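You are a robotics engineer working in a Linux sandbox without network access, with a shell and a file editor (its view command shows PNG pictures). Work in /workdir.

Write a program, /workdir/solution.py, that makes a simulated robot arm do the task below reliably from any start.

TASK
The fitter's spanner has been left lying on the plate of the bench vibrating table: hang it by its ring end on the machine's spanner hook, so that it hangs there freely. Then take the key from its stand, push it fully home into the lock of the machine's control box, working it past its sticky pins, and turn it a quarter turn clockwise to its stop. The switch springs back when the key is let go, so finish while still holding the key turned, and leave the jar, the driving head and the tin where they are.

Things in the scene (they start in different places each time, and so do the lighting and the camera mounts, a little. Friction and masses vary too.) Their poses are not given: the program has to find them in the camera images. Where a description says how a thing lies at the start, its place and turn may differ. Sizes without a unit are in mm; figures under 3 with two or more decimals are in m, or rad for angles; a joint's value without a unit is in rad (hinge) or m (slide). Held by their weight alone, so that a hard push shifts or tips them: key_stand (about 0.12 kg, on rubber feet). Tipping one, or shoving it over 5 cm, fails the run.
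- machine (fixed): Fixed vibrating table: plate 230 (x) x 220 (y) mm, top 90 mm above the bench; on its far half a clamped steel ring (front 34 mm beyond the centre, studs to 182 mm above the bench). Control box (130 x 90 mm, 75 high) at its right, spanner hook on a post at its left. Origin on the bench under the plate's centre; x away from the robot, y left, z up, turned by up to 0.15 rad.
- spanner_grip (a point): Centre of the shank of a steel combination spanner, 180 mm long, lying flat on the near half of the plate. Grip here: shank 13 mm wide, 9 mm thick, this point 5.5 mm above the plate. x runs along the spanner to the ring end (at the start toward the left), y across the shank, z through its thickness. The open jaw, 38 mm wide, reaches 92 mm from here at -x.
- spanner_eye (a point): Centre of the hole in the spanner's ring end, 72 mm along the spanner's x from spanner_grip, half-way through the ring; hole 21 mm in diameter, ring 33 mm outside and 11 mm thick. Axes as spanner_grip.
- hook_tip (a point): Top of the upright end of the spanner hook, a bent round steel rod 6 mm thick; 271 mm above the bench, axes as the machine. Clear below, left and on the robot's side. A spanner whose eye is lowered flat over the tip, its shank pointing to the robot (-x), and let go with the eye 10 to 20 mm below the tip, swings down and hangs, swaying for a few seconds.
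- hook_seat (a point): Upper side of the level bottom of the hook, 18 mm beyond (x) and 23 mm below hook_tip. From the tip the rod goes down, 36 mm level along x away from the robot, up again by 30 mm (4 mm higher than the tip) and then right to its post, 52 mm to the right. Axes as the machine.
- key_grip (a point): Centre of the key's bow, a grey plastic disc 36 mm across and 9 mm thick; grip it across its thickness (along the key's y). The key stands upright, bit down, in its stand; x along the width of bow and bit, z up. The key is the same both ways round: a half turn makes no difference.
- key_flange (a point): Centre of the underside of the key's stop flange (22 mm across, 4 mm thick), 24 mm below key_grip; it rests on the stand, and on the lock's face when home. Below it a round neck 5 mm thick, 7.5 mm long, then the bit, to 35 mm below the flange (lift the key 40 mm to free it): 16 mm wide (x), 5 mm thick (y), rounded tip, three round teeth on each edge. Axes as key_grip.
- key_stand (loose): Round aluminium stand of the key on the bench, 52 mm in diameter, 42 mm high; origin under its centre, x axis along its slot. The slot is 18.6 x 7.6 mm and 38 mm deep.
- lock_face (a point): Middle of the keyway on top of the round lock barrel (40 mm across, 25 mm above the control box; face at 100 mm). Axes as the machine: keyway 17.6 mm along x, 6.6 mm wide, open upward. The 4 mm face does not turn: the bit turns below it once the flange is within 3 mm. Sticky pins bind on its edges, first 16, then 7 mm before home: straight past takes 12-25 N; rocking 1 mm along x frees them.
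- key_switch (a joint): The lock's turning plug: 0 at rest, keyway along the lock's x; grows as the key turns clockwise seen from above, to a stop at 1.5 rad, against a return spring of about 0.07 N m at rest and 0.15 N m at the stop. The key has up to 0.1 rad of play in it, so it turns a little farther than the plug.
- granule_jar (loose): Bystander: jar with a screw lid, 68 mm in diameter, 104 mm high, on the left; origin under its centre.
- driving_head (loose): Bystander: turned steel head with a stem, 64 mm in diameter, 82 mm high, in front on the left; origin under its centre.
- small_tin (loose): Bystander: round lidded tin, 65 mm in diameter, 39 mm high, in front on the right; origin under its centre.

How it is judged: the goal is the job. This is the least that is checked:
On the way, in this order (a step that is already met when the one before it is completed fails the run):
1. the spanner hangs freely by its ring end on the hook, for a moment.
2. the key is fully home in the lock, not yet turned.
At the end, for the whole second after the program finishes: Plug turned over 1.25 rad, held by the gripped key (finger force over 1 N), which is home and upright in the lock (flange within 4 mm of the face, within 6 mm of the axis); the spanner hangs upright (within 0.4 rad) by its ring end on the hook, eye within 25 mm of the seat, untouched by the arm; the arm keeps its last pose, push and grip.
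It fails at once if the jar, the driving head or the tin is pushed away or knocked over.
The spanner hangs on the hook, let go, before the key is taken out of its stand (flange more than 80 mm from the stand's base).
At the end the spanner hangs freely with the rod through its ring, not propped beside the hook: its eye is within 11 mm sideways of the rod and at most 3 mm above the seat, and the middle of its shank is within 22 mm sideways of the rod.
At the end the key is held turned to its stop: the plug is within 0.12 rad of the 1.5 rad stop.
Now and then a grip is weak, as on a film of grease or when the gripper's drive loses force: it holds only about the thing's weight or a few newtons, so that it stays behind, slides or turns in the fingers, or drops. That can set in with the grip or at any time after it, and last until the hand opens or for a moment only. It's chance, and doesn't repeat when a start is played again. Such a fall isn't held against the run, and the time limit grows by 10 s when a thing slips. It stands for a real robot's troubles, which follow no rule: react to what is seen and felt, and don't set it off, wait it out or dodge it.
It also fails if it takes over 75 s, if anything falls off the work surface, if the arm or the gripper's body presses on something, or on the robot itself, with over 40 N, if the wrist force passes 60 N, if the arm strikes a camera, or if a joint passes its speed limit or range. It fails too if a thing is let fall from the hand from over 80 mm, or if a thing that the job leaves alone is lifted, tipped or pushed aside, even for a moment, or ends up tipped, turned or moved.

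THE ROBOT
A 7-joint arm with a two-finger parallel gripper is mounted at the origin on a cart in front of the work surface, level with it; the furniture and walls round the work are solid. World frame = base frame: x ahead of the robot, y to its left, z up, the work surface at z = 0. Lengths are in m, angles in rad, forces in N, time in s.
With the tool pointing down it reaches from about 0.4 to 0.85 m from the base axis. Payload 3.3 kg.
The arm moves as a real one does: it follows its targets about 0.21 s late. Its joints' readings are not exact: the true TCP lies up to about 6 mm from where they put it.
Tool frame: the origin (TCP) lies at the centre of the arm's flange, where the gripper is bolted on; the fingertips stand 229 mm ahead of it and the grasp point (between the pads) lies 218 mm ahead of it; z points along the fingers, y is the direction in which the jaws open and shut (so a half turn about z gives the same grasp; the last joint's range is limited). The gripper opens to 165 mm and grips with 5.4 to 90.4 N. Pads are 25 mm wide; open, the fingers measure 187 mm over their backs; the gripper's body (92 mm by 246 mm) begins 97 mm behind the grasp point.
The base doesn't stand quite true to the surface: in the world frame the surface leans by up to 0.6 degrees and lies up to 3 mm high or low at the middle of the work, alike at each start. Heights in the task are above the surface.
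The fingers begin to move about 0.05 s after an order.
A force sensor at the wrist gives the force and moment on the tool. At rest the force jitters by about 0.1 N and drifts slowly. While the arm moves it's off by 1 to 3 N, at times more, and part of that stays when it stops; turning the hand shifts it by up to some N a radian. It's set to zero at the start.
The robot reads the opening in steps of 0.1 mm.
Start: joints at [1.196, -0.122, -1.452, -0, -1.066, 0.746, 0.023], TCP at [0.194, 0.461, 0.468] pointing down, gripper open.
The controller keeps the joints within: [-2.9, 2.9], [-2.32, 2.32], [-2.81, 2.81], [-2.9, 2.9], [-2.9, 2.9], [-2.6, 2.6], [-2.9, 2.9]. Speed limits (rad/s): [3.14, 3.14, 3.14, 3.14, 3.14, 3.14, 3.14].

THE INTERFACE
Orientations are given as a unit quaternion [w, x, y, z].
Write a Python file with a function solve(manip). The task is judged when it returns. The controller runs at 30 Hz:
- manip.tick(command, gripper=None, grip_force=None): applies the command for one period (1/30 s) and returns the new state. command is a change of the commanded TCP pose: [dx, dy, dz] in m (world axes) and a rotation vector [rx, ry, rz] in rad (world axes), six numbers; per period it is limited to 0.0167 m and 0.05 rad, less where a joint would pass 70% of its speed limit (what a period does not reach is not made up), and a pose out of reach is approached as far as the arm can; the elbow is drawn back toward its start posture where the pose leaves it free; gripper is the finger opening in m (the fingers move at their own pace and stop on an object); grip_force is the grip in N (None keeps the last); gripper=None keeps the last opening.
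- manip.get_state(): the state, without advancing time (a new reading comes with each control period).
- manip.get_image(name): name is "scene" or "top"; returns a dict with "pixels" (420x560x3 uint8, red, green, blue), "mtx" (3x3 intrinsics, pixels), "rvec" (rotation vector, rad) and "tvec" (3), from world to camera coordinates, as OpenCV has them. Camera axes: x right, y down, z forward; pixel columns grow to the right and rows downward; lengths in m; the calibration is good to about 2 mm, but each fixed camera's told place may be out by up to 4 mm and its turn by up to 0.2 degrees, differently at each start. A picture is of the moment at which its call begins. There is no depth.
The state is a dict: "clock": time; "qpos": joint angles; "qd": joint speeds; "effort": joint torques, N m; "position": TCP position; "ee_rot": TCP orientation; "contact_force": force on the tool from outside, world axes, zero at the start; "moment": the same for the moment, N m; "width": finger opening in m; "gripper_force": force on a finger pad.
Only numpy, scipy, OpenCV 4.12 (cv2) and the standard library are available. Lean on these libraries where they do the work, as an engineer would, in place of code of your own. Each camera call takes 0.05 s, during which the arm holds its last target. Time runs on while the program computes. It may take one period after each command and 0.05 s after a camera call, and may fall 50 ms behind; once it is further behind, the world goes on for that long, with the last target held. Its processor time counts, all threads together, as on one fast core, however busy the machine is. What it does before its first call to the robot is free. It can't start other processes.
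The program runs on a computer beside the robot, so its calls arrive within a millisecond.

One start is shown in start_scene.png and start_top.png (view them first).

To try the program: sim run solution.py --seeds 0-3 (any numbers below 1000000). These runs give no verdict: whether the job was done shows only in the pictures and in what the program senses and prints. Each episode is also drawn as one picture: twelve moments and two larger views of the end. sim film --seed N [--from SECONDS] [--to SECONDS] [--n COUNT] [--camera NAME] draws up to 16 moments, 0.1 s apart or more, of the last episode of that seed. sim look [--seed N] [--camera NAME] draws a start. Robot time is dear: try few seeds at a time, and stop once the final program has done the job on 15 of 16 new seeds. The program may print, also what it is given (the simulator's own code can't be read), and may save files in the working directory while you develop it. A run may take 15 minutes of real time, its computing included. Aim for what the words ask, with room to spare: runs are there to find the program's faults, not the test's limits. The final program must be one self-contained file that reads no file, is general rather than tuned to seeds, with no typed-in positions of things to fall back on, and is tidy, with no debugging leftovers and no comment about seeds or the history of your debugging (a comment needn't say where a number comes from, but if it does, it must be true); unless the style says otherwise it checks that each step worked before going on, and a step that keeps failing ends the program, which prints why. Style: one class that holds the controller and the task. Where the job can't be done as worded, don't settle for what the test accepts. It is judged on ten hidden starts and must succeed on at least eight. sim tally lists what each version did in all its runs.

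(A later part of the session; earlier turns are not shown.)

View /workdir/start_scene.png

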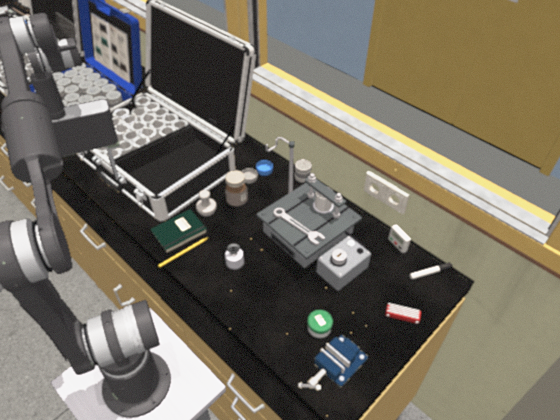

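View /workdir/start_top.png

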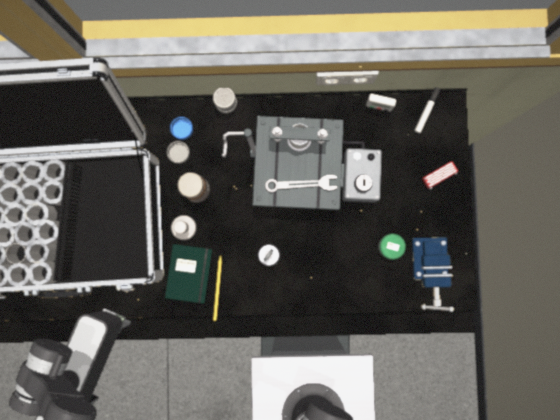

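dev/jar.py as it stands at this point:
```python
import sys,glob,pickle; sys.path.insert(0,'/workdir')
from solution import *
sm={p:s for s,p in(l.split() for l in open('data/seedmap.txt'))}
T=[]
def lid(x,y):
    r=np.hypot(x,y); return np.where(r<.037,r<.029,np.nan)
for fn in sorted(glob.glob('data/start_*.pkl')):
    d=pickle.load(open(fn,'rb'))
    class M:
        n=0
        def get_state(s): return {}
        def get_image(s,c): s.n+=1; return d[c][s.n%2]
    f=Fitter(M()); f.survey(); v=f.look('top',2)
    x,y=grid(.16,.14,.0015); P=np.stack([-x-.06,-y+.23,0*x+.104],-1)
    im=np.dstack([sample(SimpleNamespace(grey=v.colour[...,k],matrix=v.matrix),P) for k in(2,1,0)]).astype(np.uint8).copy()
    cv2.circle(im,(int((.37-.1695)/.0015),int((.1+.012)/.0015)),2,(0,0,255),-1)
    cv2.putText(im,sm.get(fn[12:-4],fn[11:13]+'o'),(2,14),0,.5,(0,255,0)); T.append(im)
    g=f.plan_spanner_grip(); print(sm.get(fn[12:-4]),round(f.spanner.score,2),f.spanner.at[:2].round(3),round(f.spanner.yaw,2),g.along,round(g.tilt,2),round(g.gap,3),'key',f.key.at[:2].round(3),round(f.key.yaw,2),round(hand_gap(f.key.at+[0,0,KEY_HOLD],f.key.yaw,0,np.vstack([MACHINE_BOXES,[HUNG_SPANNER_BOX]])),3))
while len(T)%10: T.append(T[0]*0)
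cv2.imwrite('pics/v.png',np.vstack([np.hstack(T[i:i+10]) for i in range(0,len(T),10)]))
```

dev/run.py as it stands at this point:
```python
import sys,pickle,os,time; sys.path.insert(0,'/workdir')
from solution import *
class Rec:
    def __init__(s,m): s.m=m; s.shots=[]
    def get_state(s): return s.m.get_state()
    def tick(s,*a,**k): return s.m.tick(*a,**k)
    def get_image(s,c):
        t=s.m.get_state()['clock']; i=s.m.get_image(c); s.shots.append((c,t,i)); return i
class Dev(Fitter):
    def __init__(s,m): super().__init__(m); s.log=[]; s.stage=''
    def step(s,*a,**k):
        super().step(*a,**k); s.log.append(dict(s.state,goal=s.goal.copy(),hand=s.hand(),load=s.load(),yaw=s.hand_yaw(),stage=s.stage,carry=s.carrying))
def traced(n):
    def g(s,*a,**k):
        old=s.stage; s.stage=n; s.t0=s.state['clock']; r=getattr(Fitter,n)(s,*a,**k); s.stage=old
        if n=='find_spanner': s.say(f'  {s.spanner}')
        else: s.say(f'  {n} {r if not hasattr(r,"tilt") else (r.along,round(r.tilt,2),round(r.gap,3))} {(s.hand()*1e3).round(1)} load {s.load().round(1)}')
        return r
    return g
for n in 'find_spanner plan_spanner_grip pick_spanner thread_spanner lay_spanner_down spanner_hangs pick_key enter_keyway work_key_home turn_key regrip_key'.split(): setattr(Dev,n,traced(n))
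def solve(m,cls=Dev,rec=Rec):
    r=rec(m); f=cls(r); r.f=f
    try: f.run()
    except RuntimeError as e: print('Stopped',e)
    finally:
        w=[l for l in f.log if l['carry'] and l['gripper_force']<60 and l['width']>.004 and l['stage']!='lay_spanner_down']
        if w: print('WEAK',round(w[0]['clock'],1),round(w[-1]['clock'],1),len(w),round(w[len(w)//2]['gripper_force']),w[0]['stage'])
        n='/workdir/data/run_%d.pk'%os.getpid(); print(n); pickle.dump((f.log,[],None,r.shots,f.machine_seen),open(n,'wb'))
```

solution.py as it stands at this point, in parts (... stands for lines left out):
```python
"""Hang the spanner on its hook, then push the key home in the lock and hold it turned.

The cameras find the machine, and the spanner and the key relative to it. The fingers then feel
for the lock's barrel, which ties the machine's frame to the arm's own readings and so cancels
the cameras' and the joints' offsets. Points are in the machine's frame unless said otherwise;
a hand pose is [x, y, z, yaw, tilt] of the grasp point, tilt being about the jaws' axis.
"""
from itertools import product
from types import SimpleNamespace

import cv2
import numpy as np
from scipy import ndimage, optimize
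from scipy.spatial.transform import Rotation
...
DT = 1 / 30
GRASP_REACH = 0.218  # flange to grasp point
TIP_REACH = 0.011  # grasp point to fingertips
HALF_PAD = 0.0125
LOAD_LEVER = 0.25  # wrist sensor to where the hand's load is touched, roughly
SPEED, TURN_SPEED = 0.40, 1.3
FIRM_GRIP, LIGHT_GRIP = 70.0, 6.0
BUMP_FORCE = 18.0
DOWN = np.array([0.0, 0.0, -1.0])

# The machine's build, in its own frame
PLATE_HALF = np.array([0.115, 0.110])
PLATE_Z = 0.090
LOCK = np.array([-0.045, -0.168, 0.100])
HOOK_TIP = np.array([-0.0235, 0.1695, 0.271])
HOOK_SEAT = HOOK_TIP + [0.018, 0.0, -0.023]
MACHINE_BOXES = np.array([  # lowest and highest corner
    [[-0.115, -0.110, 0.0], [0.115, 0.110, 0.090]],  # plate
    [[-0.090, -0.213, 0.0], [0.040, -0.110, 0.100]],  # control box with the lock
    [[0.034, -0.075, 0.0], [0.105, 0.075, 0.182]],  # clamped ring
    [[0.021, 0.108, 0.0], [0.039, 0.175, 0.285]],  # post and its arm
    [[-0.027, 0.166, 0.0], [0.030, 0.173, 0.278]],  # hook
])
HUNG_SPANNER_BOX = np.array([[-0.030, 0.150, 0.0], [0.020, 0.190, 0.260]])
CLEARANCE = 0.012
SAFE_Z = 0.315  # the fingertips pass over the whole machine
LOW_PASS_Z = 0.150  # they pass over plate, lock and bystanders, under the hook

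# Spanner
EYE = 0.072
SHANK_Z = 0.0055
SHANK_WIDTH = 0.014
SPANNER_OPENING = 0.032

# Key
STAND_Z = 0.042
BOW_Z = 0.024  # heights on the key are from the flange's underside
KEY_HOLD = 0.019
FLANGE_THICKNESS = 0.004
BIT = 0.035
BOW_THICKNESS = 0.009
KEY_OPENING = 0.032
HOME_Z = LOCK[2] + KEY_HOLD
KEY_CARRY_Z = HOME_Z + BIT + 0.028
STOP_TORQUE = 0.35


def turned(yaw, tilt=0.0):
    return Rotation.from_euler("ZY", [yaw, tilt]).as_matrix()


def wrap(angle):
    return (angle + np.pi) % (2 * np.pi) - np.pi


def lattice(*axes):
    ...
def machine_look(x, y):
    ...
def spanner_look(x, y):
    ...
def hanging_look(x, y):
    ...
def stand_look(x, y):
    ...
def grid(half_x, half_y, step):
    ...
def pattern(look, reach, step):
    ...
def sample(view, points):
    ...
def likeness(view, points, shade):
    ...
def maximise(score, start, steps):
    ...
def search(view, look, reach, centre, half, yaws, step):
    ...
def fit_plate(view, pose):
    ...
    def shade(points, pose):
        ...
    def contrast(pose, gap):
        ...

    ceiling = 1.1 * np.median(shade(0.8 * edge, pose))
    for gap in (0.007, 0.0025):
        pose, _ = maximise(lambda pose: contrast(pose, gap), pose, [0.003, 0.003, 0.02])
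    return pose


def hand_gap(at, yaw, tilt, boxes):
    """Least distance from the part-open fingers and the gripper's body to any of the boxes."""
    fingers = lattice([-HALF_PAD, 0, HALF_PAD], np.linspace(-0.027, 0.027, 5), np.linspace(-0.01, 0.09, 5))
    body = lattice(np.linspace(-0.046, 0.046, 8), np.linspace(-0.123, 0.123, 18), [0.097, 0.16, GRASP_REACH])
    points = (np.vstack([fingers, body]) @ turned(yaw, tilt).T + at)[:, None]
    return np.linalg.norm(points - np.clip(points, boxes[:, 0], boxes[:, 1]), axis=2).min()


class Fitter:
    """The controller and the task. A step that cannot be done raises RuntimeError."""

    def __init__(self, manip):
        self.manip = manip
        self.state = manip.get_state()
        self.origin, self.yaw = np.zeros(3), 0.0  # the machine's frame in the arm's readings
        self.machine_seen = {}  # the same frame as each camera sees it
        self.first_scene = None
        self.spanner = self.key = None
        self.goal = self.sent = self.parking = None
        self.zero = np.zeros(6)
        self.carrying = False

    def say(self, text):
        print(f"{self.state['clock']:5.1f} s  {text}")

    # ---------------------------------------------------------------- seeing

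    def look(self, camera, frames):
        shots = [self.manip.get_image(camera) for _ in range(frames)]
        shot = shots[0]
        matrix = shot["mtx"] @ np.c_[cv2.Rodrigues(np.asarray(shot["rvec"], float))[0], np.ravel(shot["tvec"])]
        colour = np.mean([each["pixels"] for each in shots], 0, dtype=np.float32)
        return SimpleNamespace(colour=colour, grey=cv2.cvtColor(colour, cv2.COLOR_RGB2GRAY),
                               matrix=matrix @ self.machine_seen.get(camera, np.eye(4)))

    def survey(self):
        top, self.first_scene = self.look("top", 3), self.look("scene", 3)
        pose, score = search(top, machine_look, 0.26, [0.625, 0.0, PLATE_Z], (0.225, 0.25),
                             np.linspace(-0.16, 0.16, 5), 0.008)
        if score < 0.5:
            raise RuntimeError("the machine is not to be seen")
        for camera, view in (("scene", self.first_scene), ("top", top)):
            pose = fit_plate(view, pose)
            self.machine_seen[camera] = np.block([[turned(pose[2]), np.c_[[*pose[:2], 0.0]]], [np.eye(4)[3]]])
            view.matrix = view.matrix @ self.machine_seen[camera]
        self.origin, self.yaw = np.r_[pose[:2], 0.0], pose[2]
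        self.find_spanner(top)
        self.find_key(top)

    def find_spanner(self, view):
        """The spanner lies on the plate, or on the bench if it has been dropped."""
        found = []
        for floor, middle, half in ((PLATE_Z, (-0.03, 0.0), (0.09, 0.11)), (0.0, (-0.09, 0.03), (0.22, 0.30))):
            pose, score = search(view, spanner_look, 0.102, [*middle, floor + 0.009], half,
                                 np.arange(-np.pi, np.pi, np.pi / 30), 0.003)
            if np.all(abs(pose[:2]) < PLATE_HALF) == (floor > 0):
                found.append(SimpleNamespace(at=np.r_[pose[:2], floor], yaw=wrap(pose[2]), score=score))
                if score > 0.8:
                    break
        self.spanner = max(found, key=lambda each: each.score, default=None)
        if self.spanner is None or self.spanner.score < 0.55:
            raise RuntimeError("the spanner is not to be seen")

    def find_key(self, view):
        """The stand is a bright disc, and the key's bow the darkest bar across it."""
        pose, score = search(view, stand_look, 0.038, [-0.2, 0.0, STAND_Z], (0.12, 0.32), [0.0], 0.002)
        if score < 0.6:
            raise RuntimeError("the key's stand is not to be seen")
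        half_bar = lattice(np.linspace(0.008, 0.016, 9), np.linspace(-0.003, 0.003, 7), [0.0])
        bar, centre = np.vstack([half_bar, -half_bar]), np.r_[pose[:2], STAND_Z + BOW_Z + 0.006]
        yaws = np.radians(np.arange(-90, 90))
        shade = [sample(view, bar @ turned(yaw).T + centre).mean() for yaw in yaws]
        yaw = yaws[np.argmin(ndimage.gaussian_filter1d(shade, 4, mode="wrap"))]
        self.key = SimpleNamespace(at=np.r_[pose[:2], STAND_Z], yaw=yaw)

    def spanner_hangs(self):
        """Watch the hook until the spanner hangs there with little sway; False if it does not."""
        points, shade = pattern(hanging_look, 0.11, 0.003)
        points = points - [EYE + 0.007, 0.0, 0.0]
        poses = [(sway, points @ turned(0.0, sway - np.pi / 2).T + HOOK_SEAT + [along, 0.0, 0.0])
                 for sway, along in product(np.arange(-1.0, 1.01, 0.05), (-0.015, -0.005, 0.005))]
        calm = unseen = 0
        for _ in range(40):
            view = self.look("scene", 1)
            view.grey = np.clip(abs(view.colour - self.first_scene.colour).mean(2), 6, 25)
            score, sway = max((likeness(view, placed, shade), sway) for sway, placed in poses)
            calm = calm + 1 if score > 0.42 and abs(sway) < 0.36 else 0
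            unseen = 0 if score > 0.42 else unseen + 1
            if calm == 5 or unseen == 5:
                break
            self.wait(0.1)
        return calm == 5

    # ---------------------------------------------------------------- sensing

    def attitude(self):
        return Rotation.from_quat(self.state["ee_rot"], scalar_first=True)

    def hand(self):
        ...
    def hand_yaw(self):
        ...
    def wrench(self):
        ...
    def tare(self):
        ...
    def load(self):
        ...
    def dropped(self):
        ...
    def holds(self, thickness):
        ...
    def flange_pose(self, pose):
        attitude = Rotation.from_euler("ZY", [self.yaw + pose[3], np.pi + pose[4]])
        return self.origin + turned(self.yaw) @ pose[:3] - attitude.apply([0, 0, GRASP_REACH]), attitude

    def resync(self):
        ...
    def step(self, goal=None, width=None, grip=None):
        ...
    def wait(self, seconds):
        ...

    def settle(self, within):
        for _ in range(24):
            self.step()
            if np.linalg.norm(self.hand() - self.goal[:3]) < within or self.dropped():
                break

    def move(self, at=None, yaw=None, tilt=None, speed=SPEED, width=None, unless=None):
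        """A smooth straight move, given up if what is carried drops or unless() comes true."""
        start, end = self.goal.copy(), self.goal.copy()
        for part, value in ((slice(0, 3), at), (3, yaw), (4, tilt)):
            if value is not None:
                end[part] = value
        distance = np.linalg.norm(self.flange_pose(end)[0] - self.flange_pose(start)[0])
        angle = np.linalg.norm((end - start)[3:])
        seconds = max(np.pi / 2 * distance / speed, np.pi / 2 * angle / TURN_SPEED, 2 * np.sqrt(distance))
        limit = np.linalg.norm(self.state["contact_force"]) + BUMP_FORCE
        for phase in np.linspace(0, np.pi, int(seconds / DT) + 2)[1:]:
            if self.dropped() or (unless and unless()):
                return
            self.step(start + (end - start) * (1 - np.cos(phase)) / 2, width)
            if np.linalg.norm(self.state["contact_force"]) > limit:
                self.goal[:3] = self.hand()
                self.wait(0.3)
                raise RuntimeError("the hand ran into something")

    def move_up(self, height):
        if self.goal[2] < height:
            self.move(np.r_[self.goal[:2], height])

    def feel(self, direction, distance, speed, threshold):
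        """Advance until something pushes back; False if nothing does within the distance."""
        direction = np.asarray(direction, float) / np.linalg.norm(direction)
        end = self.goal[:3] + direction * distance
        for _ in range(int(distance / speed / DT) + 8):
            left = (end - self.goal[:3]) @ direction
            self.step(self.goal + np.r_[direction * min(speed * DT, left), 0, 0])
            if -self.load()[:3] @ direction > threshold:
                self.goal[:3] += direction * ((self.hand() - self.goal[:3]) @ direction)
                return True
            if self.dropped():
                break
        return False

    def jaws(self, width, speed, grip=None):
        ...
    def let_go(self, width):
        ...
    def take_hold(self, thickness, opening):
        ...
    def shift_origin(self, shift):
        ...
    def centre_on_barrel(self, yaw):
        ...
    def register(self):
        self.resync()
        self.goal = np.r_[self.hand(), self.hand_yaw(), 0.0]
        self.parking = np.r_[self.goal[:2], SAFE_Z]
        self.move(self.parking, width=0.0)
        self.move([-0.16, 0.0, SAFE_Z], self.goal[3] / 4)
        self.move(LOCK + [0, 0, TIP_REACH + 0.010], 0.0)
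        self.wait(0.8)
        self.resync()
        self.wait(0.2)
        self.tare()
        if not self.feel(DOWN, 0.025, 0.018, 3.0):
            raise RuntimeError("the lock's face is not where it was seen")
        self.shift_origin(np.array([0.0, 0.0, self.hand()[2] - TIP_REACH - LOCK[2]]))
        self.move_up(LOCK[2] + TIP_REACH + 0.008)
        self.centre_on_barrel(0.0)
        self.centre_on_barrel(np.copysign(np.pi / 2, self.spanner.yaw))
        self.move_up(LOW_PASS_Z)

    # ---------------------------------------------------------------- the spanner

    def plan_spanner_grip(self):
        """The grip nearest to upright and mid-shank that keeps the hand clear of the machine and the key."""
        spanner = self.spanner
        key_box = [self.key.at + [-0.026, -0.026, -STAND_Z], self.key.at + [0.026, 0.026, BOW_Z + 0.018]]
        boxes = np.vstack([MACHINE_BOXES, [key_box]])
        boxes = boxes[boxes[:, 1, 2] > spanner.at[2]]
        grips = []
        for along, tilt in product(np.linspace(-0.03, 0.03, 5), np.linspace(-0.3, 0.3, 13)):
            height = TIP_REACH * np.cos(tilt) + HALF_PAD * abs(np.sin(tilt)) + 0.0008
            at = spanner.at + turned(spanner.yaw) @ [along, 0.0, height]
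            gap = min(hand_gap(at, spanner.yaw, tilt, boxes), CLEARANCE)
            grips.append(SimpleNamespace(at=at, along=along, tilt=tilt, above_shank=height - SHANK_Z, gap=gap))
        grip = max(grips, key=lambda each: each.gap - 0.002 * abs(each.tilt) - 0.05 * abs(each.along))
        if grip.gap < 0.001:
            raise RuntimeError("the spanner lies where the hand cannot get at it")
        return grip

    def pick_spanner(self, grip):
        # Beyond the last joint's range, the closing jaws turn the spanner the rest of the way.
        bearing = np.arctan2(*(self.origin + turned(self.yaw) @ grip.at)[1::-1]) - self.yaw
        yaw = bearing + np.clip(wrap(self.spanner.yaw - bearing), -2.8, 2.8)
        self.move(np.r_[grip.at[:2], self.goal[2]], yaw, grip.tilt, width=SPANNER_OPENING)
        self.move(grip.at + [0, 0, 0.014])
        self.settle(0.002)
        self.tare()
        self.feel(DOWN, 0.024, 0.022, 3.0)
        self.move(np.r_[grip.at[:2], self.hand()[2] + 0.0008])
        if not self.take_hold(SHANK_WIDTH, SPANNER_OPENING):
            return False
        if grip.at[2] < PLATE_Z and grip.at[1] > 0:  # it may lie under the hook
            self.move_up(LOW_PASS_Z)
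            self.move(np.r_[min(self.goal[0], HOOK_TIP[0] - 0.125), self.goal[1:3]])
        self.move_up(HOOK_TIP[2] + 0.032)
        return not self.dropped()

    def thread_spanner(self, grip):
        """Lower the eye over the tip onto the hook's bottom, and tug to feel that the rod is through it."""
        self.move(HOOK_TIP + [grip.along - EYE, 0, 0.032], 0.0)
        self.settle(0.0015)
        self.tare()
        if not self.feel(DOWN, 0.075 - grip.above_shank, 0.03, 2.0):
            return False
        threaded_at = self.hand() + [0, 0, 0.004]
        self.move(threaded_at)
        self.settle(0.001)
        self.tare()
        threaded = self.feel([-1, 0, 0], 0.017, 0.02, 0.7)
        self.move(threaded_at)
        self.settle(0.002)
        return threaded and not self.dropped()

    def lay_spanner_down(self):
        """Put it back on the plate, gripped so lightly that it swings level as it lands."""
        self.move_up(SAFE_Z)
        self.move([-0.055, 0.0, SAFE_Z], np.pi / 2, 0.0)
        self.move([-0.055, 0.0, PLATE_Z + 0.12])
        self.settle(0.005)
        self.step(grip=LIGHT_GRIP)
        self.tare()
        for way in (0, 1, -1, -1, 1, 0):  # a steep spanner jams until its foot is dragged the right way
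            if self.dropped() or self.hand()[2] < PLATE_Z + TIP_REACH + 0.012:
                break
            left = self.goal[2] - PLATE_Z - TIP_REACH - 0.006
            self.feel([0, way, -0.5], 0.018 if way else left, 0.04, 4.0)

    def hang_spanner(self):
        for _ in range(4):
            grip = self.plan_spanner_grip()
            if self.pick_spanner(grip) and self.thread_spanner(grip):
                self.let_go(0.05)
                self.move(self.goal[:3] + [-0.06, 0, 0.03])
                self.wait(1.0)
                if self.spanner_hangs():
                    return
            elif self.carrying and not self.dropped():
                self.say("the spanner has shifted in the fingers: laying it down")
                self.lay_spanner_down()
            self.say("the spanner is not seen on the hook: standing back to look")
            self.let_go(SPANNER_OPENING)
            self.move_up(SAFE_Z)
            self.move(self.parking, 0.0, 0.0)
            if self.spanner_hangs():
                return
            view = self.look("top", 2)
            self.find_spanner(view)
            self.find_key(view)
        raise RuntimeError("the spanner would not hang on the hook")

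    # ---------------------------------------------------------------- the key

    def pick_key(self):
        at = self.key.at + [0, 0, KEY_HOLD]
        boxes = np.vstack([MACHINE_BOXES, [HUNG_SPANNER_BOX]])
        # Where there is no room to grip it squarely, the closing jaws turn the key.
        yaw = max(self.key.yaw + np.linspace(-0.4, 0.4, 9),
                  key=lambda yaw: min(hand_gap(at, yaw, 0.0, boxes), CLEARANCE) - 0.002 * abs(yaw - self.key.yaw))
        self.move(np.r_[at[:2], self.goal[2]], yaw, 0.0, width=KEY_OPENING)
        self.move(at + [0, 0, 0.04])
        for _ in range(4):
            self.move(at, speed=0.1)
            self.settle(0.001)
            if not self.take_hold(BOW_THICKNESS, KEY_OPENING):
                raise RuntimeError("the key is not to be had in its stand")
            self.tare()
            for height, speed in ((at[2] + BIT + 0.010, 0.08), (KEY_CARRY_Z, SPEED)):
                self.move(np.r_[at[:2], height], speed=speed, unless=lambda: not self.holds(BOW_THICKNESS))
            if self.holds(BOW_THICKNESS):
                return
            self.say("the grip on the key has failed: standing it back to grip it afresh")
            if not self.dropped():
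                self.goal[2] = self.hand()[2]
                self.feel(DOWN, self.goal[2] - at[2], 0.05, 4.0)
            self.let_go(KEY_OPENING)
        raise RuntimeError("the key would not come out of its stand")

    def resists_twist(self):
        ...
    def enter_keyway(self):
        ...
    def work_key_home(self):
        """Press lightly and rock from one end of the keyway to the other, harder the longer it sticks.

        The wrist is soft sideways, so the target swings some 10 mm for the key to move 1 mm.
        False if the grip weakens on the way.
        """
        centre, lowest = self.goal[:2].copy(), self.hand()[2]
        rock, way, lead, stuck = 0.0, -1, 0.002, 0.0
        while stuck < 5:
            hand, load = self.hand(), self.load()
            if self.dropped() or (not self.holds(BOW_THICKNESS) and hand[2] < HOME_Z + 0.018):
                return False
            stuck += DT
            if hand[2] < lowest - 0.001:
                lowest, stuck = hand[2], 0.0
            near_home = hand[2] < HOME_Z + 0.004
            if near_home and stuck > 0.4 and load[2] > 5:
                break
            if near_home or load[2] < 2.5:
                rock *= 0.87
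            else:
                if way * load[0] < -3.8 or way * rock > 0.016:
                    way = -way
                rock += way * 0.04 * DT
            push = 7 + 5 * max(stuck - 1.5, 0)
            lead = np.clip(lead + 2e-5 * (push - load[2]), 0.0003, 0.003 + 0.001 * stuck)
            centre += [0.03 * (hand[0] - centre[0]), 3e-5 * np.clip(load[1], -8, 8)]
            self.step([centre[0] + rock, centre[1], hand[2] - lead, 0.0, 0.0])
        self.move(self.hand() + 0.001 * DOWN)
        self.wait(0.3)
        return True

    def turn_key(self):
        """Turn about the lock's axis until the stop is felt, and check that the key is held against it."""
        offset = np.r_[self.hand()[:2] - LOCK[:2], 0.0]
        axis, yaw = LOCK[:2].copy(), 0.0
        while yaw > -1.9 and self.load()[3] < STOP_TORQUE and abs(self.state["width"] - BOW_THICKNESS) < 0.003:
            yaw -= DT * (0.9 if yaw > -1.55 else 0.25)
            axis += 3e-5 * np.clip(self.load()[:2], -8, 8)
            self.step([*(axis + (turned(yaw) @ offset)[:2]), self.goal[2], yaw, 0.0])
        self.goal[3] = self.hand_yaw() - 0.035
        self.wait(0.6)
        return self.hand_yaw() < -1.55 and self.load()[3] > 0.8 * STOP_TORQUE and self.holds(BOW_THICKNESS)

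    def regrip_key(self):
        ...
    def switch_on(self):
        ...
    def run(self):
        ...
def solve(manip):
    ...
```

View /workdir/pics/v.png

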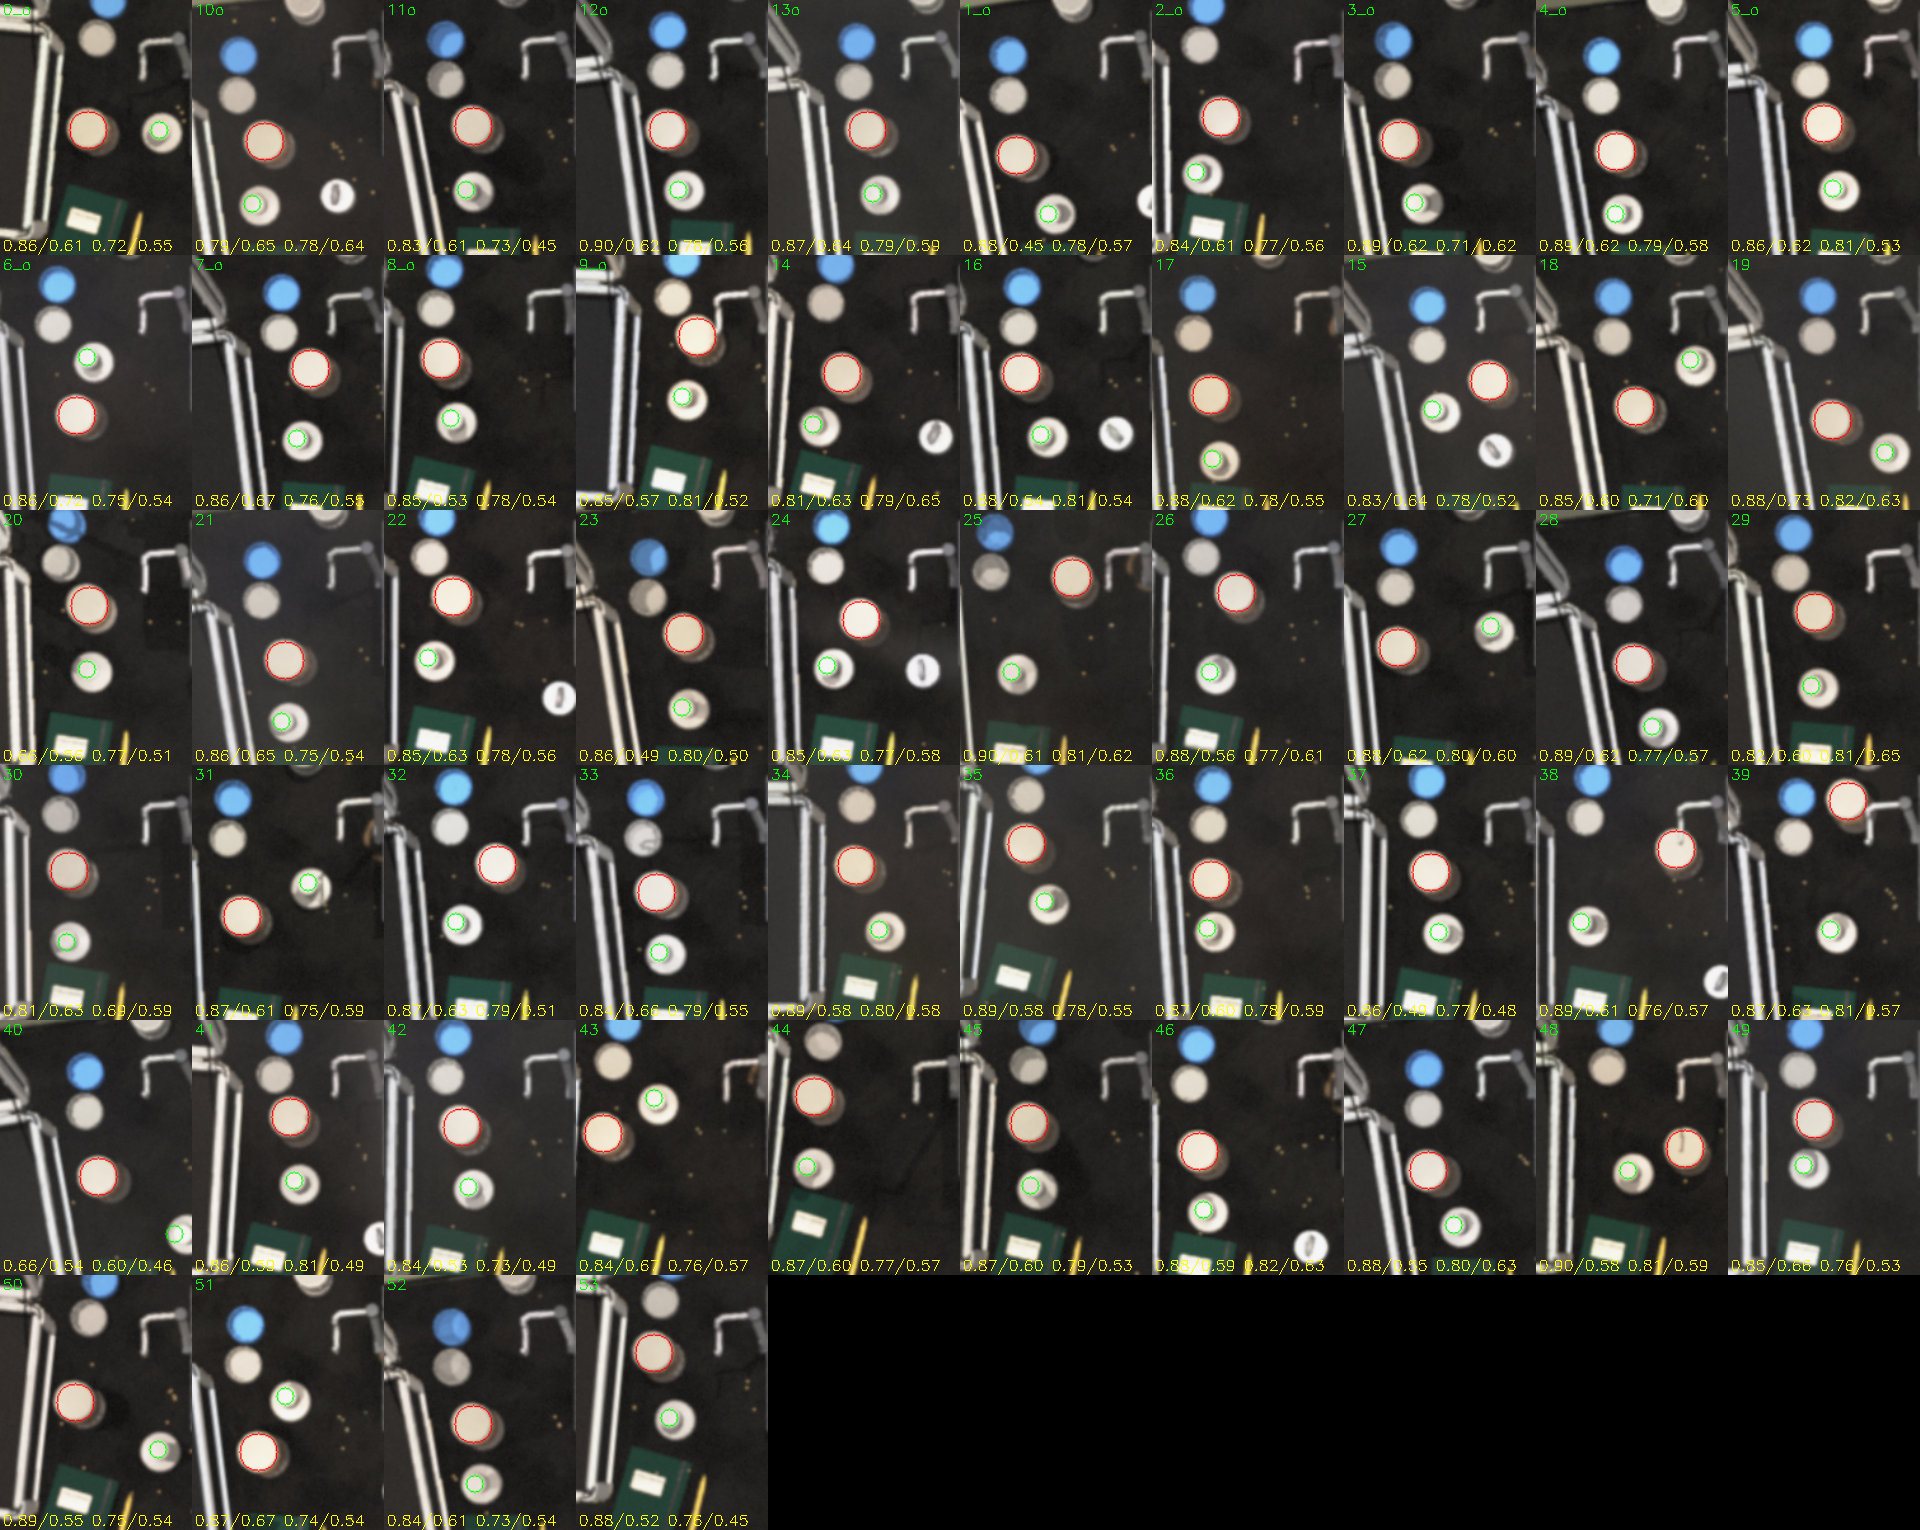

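```bash
cd /workdir; cp solution.py dev/v3s.py; python3 - <<'E'
s=open('solution.py').read()
def rep(a,b):
    global s
    assert s.count(a)==1,(s.count(a),a); s=s.replace(a,b)
def between(a,b,new):
    global s
    i=s.index(a); j=s.index(b,i); s=s[:i]+new+s[j:]
rep('''a hand pose is [x, y, z, yaw, tilt] of the grasp point, tilt being about the jaws' axis.
''','''a hand pose is [x, y, z, yaw, tilt, roll] of the grasp point, tilt being about the jaws' axis.

A spanner let go level would swing through whatever stands below the hook, so it is lowered to
hanging in the hand, round the jar and the driving head, and let go at rest.
''')
between("MACHINE_BOXES =","SAFE_Z =",'''# An obstacle is [x0, y0, x1, y1, rim, top]: a rectangle widened by the rim, solid from the bench up.
PLATE = [-0.115, -0.110, 0.115, 0.110, 0.0, 0.090]
MACHINE = [
    PLATE,
    [-0.090, -0.213, 0.040, -0.110, 0.0, 0.100],  # control box with the lock
    [0.034, -0.075, 0.105, 0.075, 0.0, 0.182],  # clamped ring
    [0.030, 0.117, 0.030, 0.166, 0.009, 0.285],  # post and its arm
    [-0.0235, 0.1695, 0.025, 0.1695, 0.003, 0.278],  # hook
]
HUNG_SPANNER = [-0.020, 0.160, 0.010, 0.180, 0.010, 0.260]
CLEARANCE = 0.012
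''')
rep('''SHANK_Z = 0.0055
''','''EYE_RADIUS = 0.0105
EYE_PLAY = 0.0075  # of the rod in the eye, each way
SHANK_Z = 0.0055
''')
rep('''SPANNER_OPENING = 0.032
''','''SPANNER_OPENING = 0.032
PIVOT = 0.85  # the pitch it pivots to in the fingers; its jaw is then still above the jar
PIVOT_TILT = -0.1  # the hand's tilt at that pitch, leaning away from the hook
''')
rep('''def turned(yaw, tilt=0.0):
    return Rotation.from_euler("ZY", [yaw, tilt]).as_matrix()
''','''def turned(yaw, tilt=0.0, roll=0.0):
    return Rotation.from_euler("ZYX", [yaw, tilt, roll]).as_matrix()


def dangling(pitch, swing):
    """The spanner's attitude with its ring raised by pitch and its jaw swung right about the eye."""
    return turned(0.0, -pitch) @ turned(swing)
''')
between("def hand_gap","class Fitter:",'''def disc_likeness(view, points, radius, step):
    """For each of a level grid of points, the likeness of the picture to a bright disc about it."""
    distance = np.hypot(*grid(radius + 0.008, radius + 0.008, step))
    plan = np.pad(sample(view, points).astype(np.float32), len(distance) // 2, mode="edge")
    scores = cv2.matchTemplate(plan, (distance < radius).astype(np.float32), cv2.TM_CCOEFF_NORMED,
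                               mask=(distance < radius + 0.008).astype(np.uint8))
    return np.nan_to_num(scores, posinf=0.0)


def cylinder(at, radius, top):
    return [*at[:2], *at[:2], radius, top]


def gap(points, obstacles):
    """Least distance from the points to the obstacles; negative inside one."""
    obstacles, flat = np.array(obstacles), points[:, None, :2]
    aside = np.linalg.norm(flat - np.clip(flat, obstacles[:, :2], obstacles[:, 2:4]), axis=2) - obstacles[:, 4]
    above = points[:, 2:] - obstacles[:, 5]
    return np.where((aside > 0) & (above > 0), np.hypot(aside, above), np.maximum(aside, above)).min()


def hand_gap(at, yaw, tilt, obstacles):
    """The gap, up to CLEARANCE, round the part-open fingers and the gripper's body."""
    fingers = lattice([-HALF_PAD, 0, HALF_PAD], np.linspace(-0.027, 0.027, 5), np.linspace(-0.01, 0.09, 5))
    body = lattice(np.linspace(-0.046, 0.046, 8), np.linspace(-0.123, 0.123, 18), [0.097, 0.16, GRASP_REACH])
    return min(gap(np.vstack([fingers, body]) @ turned(yaw, tilt).T + at, obstacles), CLEARANCE)


def lowered_eye(pitch):
    """Where the eye is led, round the hook's bend and loose on the rod, from PIVOT to hanging."""
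    share = (pitch - PIVOT) / (np.pi / 2 - PIVOT)
    return HOOK_SEAT + np.array([-0.013, 0.0, -0.003]) * (1 - share) + np.array([-0.002, 0.0, -0.007]) * share


''')
rep('''        self.spanner = self.key = None
''','''        self.spanner = self.key = None
        self.bystanders = []
''')
rep('''        self.find_spanner(top)
        self.find_key(top)
''','''        self.find_spanner(top)
        self.find_key(top)
        self.find_bystanders(top, self.first_scene)
''')
between("    def spanner_hangs","    # ---------------------------------------------------------------- sensing",'''    def find_bystanders(self, top, scene):
        """The jar and the driving head, told from other round things by their heights in the two views."""
        x, y = grid(0.22, 0.18, 0.002)
        x, y = x - 0.08, y + 0.24

        def find(name, *discs):
            scores = np.mean([disc_likeness(view, np.stack([x, y, 0 * x + height], -1), radius, 0.002)
                              for view, radius, height in discs], 0)
            if scores.max() < 0.5:
                self.say(f"the {name} is not seen near the hook")
            return x.flat[scores.argmax()], y.flat[scores.argmax()]

        jar = find("jar", (top, 0.029, 0.104), (scene, 0.031, 0.100))
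        head = find("driving head", (top, 0.032, 0.028), (scene, 0.032, 0.022), (scene, 0.016, 0.078))
        self.bystanders = [cylinder(jar, 0.034, 0.104), cylinder(head, 0.032, 0.045), cylinder(head, 0.018, 0.082)]

    def spanner_hangs(self):
        """Whether the spanner shows below the hook, near upright, in four pictures running."""
        points, shade = pattern(hanging_look, 0.11, 0.003)
        points = points - [EYE + 0.007, 0.0, 0.0]
        poses = [points @ dangling(np.pi / 2 + sway, swing).T + HOOK_SEAT + [along, 0.0, 0.0] for sway, swing, along
                 in product(np.linspace(-0.3, 0.3, 13), (-0.2, 0.0, 0.2), (-0.01, 0.0, 0.01))]
        seen = unseen = 0
        for _ in range(30):
            view = self.look("scene", 1)
            view.grey = np.clip(abs(view.colour - self.first_scene.colour).mean(2), 6, 25)
            there = max(likeness(view, placed, shade) for placed in poses) > 0.42
            seen, unseen = (seen + 1, 0) if there else (0, unseen + 1)
            if seen == 4 or unseen == 5:
                break
            self.wait(0.1)
        return seen == 4

''')
rep('''Rotation.from_euler("ZY", [self.yaw + pose[3], np.pi + pose[4]])''','''Rotation.from_euler("ZYX", [self.yaw + pose[3], np.pi + pose[4], -pose[5]])''')
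between("    def move(self","    def move_up",'''    def glide(self, path, speed=SPEED, turn_speed=TURN_SPEED, width=None, unless=None):
        """Follow path(0..1) smoothly, giving up if what is carried drops or unless() comes true.

        False if the hand ran into something.
        """
        start, end = path(0.0), path(1.0)
        distance = np.linalg.norm(self.flange_pose(end)[0] - self.flange_pose(start)[0])
        angle = np.linalg.norm((end - start)[3:])
        seconds = max(np.pi / 2 * distance / speed, np.pi / 2 * angle / turn_speed, 2 * np.sqrt(distance))
        limit = np.linalg.norm(self.state["contact_force"]) + BUMP_FORCE
        for phase in np.linspace(0, np.pi, int(seconds / DT) + 2)[1:]:
            if self.dropped() or (unless and unless()):
                break
            self.step(path((1 - np.cos(phase)) / 2), width)
            if np.linalg.norm(self.state["contact_force"]) > limit:
                self.goal[:3] = self.hand()
                self.wait(0.3)
                return False
        return True

    def move(self, at=None, yaw=None, tilt=None, roll=None, **how):
        start, end = self.goal.copy(), self.goal.copy()
        for part, value in ((slice(0, 3), at), (3, yaw), (4, tilt), (5, roll)):
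            if value is not None:
                end[part] = value
        if not self.glide(lambda share: start + (end - start) * share, **how):
            raise RuntimeError("the hand ran into something")

''')
rep("np.r_[direction * min(speed * DT, left), 0, 0]","np.r_[direction * min(speed * DT, left), 0, 0, 0]")
rep("self.hand_yaw(), 0.0]","self.hand_yaw(), 0.0, 0.0]")
rep("hand[2] - lead, 0.0, 0.0]","hand[2] - lead, 0.0, 0.0, 0.0]")
rep("self.goal[2], yaw, 0.0])","self.goal[2], yaw, 0.0, 0.0])")
between("    def plan_spanner_grip","    def pick_spanner",'''    def loose_things(self):
        return self.bystanders + [cylinder(self.key.at, 0.026, STAND_Z + BOW_Z + 0.018)]

    def plan_spanner_grip(self):
        """The grip nearest to upright and mid-shank that keeps the hand clear of everything else."""
        spanner = self.spanner
        obstacles = [each for each in MACHINE + self.loose_things() if each[5] > spanner.at[2]]
        grips = []
        for along, tilt in product(np.linspace(-0.02, 0.02, 5), np.linspace(-0.3, 0.3, 13)):
            height = TIP_REACH * np.cos(tilt) + HALF_PAD * abs(np.sin(tilt)) + 0.0008
            at = spanner.at + turned(spanner.yaw) @ [along, 0.0, height]
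            grips.append(SimpleNamespace(at=at, along=along, tilt=tilt, above_shank=height - SHANK_Z,
                                         gap=hand_gap(at, spanner.yaw, tilt, obstacles)))
        grip = max(grips, key=lambda each: each.gap - 0.002 * abs(each.tilt) - 0.05 * abs(each.along))
        if grip.gap < 0.001:
            raise RuntimeError("the spanner lies where the hand cannot get at it")
        return grip

    def plan_lowering(self):
        """Corners (pitch, swing) of the way from PIVOT to hanging that keeps the jaw clearest."""
        jaw = lattice(np.linspace(-0.092, -0.056, 4) - EYE, np.linspace(-0.019, 0.019, 5), [-0.004, 0.004])
        obstacles = self.loose_things() + [PLATE]

        def room(pitch, swing):
            return gap(jaw @ dangling(pitch, swing).T + lowered_eye(pitch), obstacles)

        def corners(swing):
            return np.array([[PIVOT, 0.0], [PIVOT, swing], [np.pi / 2, swing], [np.pi / 2, last_swing]])

        def cost(swing):
            way = np.vstack([np.linspace(*leg, 12) for leg in pairwise(corners(swing))])
            return sum(max(0.018 - room(*pose), 0.0) ** 2 for pose in way) + 2e-5 * abs(swing - last_swing)

        last_swing = max(np.linspace(-0.35, 0.35, 29),
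                         key=lambda swing: min(room(np.pi / 2, swing), 0.003) - 0.001 * abs(swing))
        if abs(last_swing) > 0.04:
            self.say("something stands right under the hook: the spanner cannot hang freely and will lean on it")
        return corners(min(np.linspace(-0.6, 0.35, 20), key=cost))

''')
between("    def thread_spanner","    def lay_spanner_down",'''    def thread_spanner(self, grip):
        """Lower the eye over the tip onto the hook's bottom, and tug to feel that the rod is through it."""
        self.move(HOOK_TIP + [grip.along - EYE, 0, 0.032], 0.0)
        self.settle(0.0015)
        self.tare()
        if not self.feel(DOWN, 0.075 - grip.above_shank, 0.03, 2.0):
            return False
        self.move(self.hand() + [0, 0, 0.005])
        self.settle(0.001)
        self.tare()
        if not self.feel([-1, 0, 0], 0.017, 0.02, 0.7):
            return False
        self.move(self.goal[:3] + [EYE_PLAY, 0, 0])
        return not self.dropped()

    def lower_spanner(self, grip, corners):
        """Bring the threaded spanner down to hanging; cut short if it slips out or jams."""
        start = self.goal.copy()
        felt = np.array([start[0] - (HOOK_TIP[0] + grip.along - EYE), 0.0, 0.0])
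        grasp_point = turned(0.0, grip.tilt).T @ [0.0, 0.0, grip.above_shank]

        def hand_pose(eye, spanner, hand):
            at = eye + felt + spanner @ [grip.along - EYE, 0.0, 0.0] + hand @ grasp_point
            return np.r_[at, Rotation.from_matrix(hand).as_euler("ZYX")]

        def pivoting(share):  # the ring's far rim rests on the hook's bottom
            pitch = share * PIVOT
            rim = [HOOK_TIP[0] + EYE_RADIUS + EYE_PLAY * np.sin(pitch), *HOOK_SEAT[1:]]
            spanner, hand = dangling(pitch, 0.0), turned(0.0, grip.tilt + share * (PIVOT_TILT - grip.tilt))
            return hand_pose(rim - spanner @ [EYE_RADIUS, 0.0, -SHANK_Z], spanner, hand)

        def held(pitch, swing):
            spanner = dangling(pitch, swing)
            return hand_pose(lowered_eye(pitch), spanner, spanner @ turned(0.0, PIVOT + PIVOT_TILT))

        self.step(grip=LIGHT_GRIP)
        if not self.glide(lambda share: pivoting(share) + (1 - share) * (start - pivoting(0.0)), speed=0.08):
            return
        self.settle(0.001)
        self.step(grip=FIRM_GRIP)
        self.wait(0.1)
        for first, last in pairwise(corners):
            if not self.glide(lambda share: held(*(first + share * (last - first))), turn_speed=0.8):
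                return
        self.settle(0.001)

    def leave_spanner(self):
        self.let_go(0.046)
        self.move(self.goal[:3] + turned(*self.goal[3:]) @ [0, 0, 0.04])
        self.move(HOOK_TIP + [-0.13, 0, 0.02], 0.0, 0.0, 0.0)

''')
rep('''            grip = self.plan_spanner_grip()
''','''            grip, corners = self.plan_spanner_grip(), self.plan_lowering()
''')
rep('''                self.let_go(0.05)
                self.move(self.goal[:3] + [-0.06, 0, 0.03])
                self.wait(1.0)
''','''                self.lower_spanner(grip, corners)
                self.leave_spanner()
''')
rep("        boxes = np.vstack([MACHINE_BOXES, [HUNG_SPANNER_BOX]])\n","        obstacles = MACHINE + [HUNG_SPANNER] + self.bystanders\n")
rep("min(hand_gap(at, yaw, 0.0, boxes), CLEARANCE) - 0.002","hand_gap(at, yaw, 0.0, obstacles) - 0.002")
rep("from itertools import product","from itertools import pairwise, product")
open('solution.py','w').write(s)
E
python3 --version
cat > dev/jar.py <<'E'
import sys,glob,pickle,time; sys.path.insert(0,'/workdir')
from solution import *
sm={p:s for s,p in(l.split() for l in open('data/seedmap.txt'))}
for fn in sorted(glob.glob('data/start_*.pkl')):
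    d=pickle.load(open(fn,'rb'))
    class M:
        n=0
        def get_state(s): return {'clock':0}
        def get_image(s,c): s.n+=1; return d[c][s.n%2]
    f=Fitter(M()); t=time.process_time(); f.survey(); g=f.plan_spanner_grip(); c=f.plan_lowering(); t=time.process_time()-t
    jaw = lattice(np.linspace(-0.092, -0.056, 4) - EYE, np.linspace(-0.019, 0.019, 5), [-0.004, 0.004])
    way = np.vstack([np.linspace(*leg, 12) for leg in pairwise(c)])
    G=lambda o:round(1e3*min(gap(jaw@dangling(*p).T+lowered_eye(p[0]),o) for p in way))
    ds=(f.machine_seen['scene'][:2,3]-f.machine_seen['top'][:2,3])*1e3
    if abs(c[1,1])>.01 or G(f.bystanders)<25 or abs(ds).max()>8 or g.along or abs(g.tilt)>.01 or sm.get(fn[12:-4])=='40': print(sm.get(fn[12:-4],fn[11:13]),round(t,2),'jar',np.round(f.bystanders[0][:2],3),'head',np.round(f.bystanders[1][:2],3),c[2:,1].round(2),'gap',G(f.bystanders),G([PLATE]),'grip',g.along,round(g.tilt,2),ds.round())
f.origin=np.zeros(3); f.yaw=0
p=np.array([0,0,0,.3,-.7,.4]); print(np.allclose(f.flange_pose(p)[1].as_matrix(),turned(*p[3:])@turned(0,np.pi)))
E
python3 dev/jar.py
sed -i "s/'find_spanner plan_spanner_grip/'find_spanner plan_spanner_grip lower_spanner/; s/l\['stage'\]!='lay_spanner_down'/l['stage'] not in('lay_spanner_down','lower_spanner')/" dev/run.py
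```

```text
Python 3.13.15
0_ 0.47 jar [-0.074  0.272] head [-0.074  0.16 ] [-0.2  0. ] gap 9 41 grip 0.0 0.0 [ 4. -5.]
11 0.44 jar [-0.068  0.27 ] head [-0.168  0.282] [0. 0.] gap 48 41 grip -0.01 -0.1 [-0. -1.]
7_ 0.45 jar [-0.048  0.224] head [-0.158  0.246] [0.1 0. ] gap 16 24 grip 0.0 0.0 [-5. -2.]
  0.0 s  something stands right under the hook: the spanner cannot hang freely and will lean on it
9_ 0.44 jar [0.002 0.22 ] head [-0.092  0.244] [0.15 0.05] gap 5 16 grip 0.0 0.0 [5. 0.]
15 0.45 jar [-0.068  0.182] head [-0.112  0.272] [-0.55  0.  ] gap 19 41 grip 0.0 0.0 [ 2. -5.]
18 0.44 jar [-0.108  0.254] head [-0.034  0.168] [-0.6  0. ] gap 5 41 grip 0.0 0.0 [ 0. -7.]
19 0.46 jar [-0.13   0.246] head [-0.18   0.164] [0. 0.] gap 27 41 grip 0.0 0.0 [-9. -7.]
23 0.46 jar [-0.064  0.24 ] head [-0.18   0.244] [0. 0.] gap 18 41 grip 0.0 0.0 [-2.  3.]
24 0.45 jar [-0.042  0.264] head [-0.114  0.318] [0. 0.] gap 42 41 grip 0.0 0.0 [-2. -8.]
25 0.45 jar [0.024 0.234] head [-0.124  0.33 ] [0. 0.] gap 19 41 grip 0.0 0.0 [-1. -5.]
27 0.47 jar [-0.086  0.326] head [-0.052  0.18 ] [-0.4  0. ] gap 19 41 grip 0.0 0.0 [-4.  2.]
31 0.46 jar [-0.108  0.332] head [-0.054  0.228] [0. 0.] gap 22 41 grip 0.0 0.0 [-7. -2.]
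32 0.49 jar [-0.026  0.232] head [-0.116  0.298] [0.1 0. ] gap 12 24 grip 0.0 0.0 [ -5. -10.]
35 0.5 jar [0.006 0.306] head [-0.084  0.278] [0. 0.] gap 72 41 grip 0.0 0.0 [-0. -9.]
  0.0 s  something stands right under the hook: the spanner cannot hang freely and will lean on it
38 0.49 jar [-0.002  0.19 ] head [-0.116  0.34 ] [0.35 0.25] gap 3 0 grip 0.0 0.0 [-5. -8.]
40 0.47 jar [-0.116  0.256] head [-0.206  0.136] [0. 0.] gap 34 41 grip 0.0 0.0 [ 7. -0.]
45 0.46 jar [-0.032  0.302] head [-0.13  0.3 ] [0. 0.] gap 80 41 grip 0.0 0.0 [-10.   8.]
47 0.41 jar [-0.106  0.278] head [-0.192  0.238] [0. 0.] gap 56 41 grip -0.01 -0.1 [-5. -2.]
48 0.46 jar [-0.072  0.176] head [-0.106  0.266] [-0.5  0. ] gap 17 41 grip 0.0 0.0 [-4. -4.]
50 0.46 jar [-0.07   0.292] head [-0.144  0.162] [0. 0.] gap 32 41 grip 0.0 0.05 [2. 2.]
True
```

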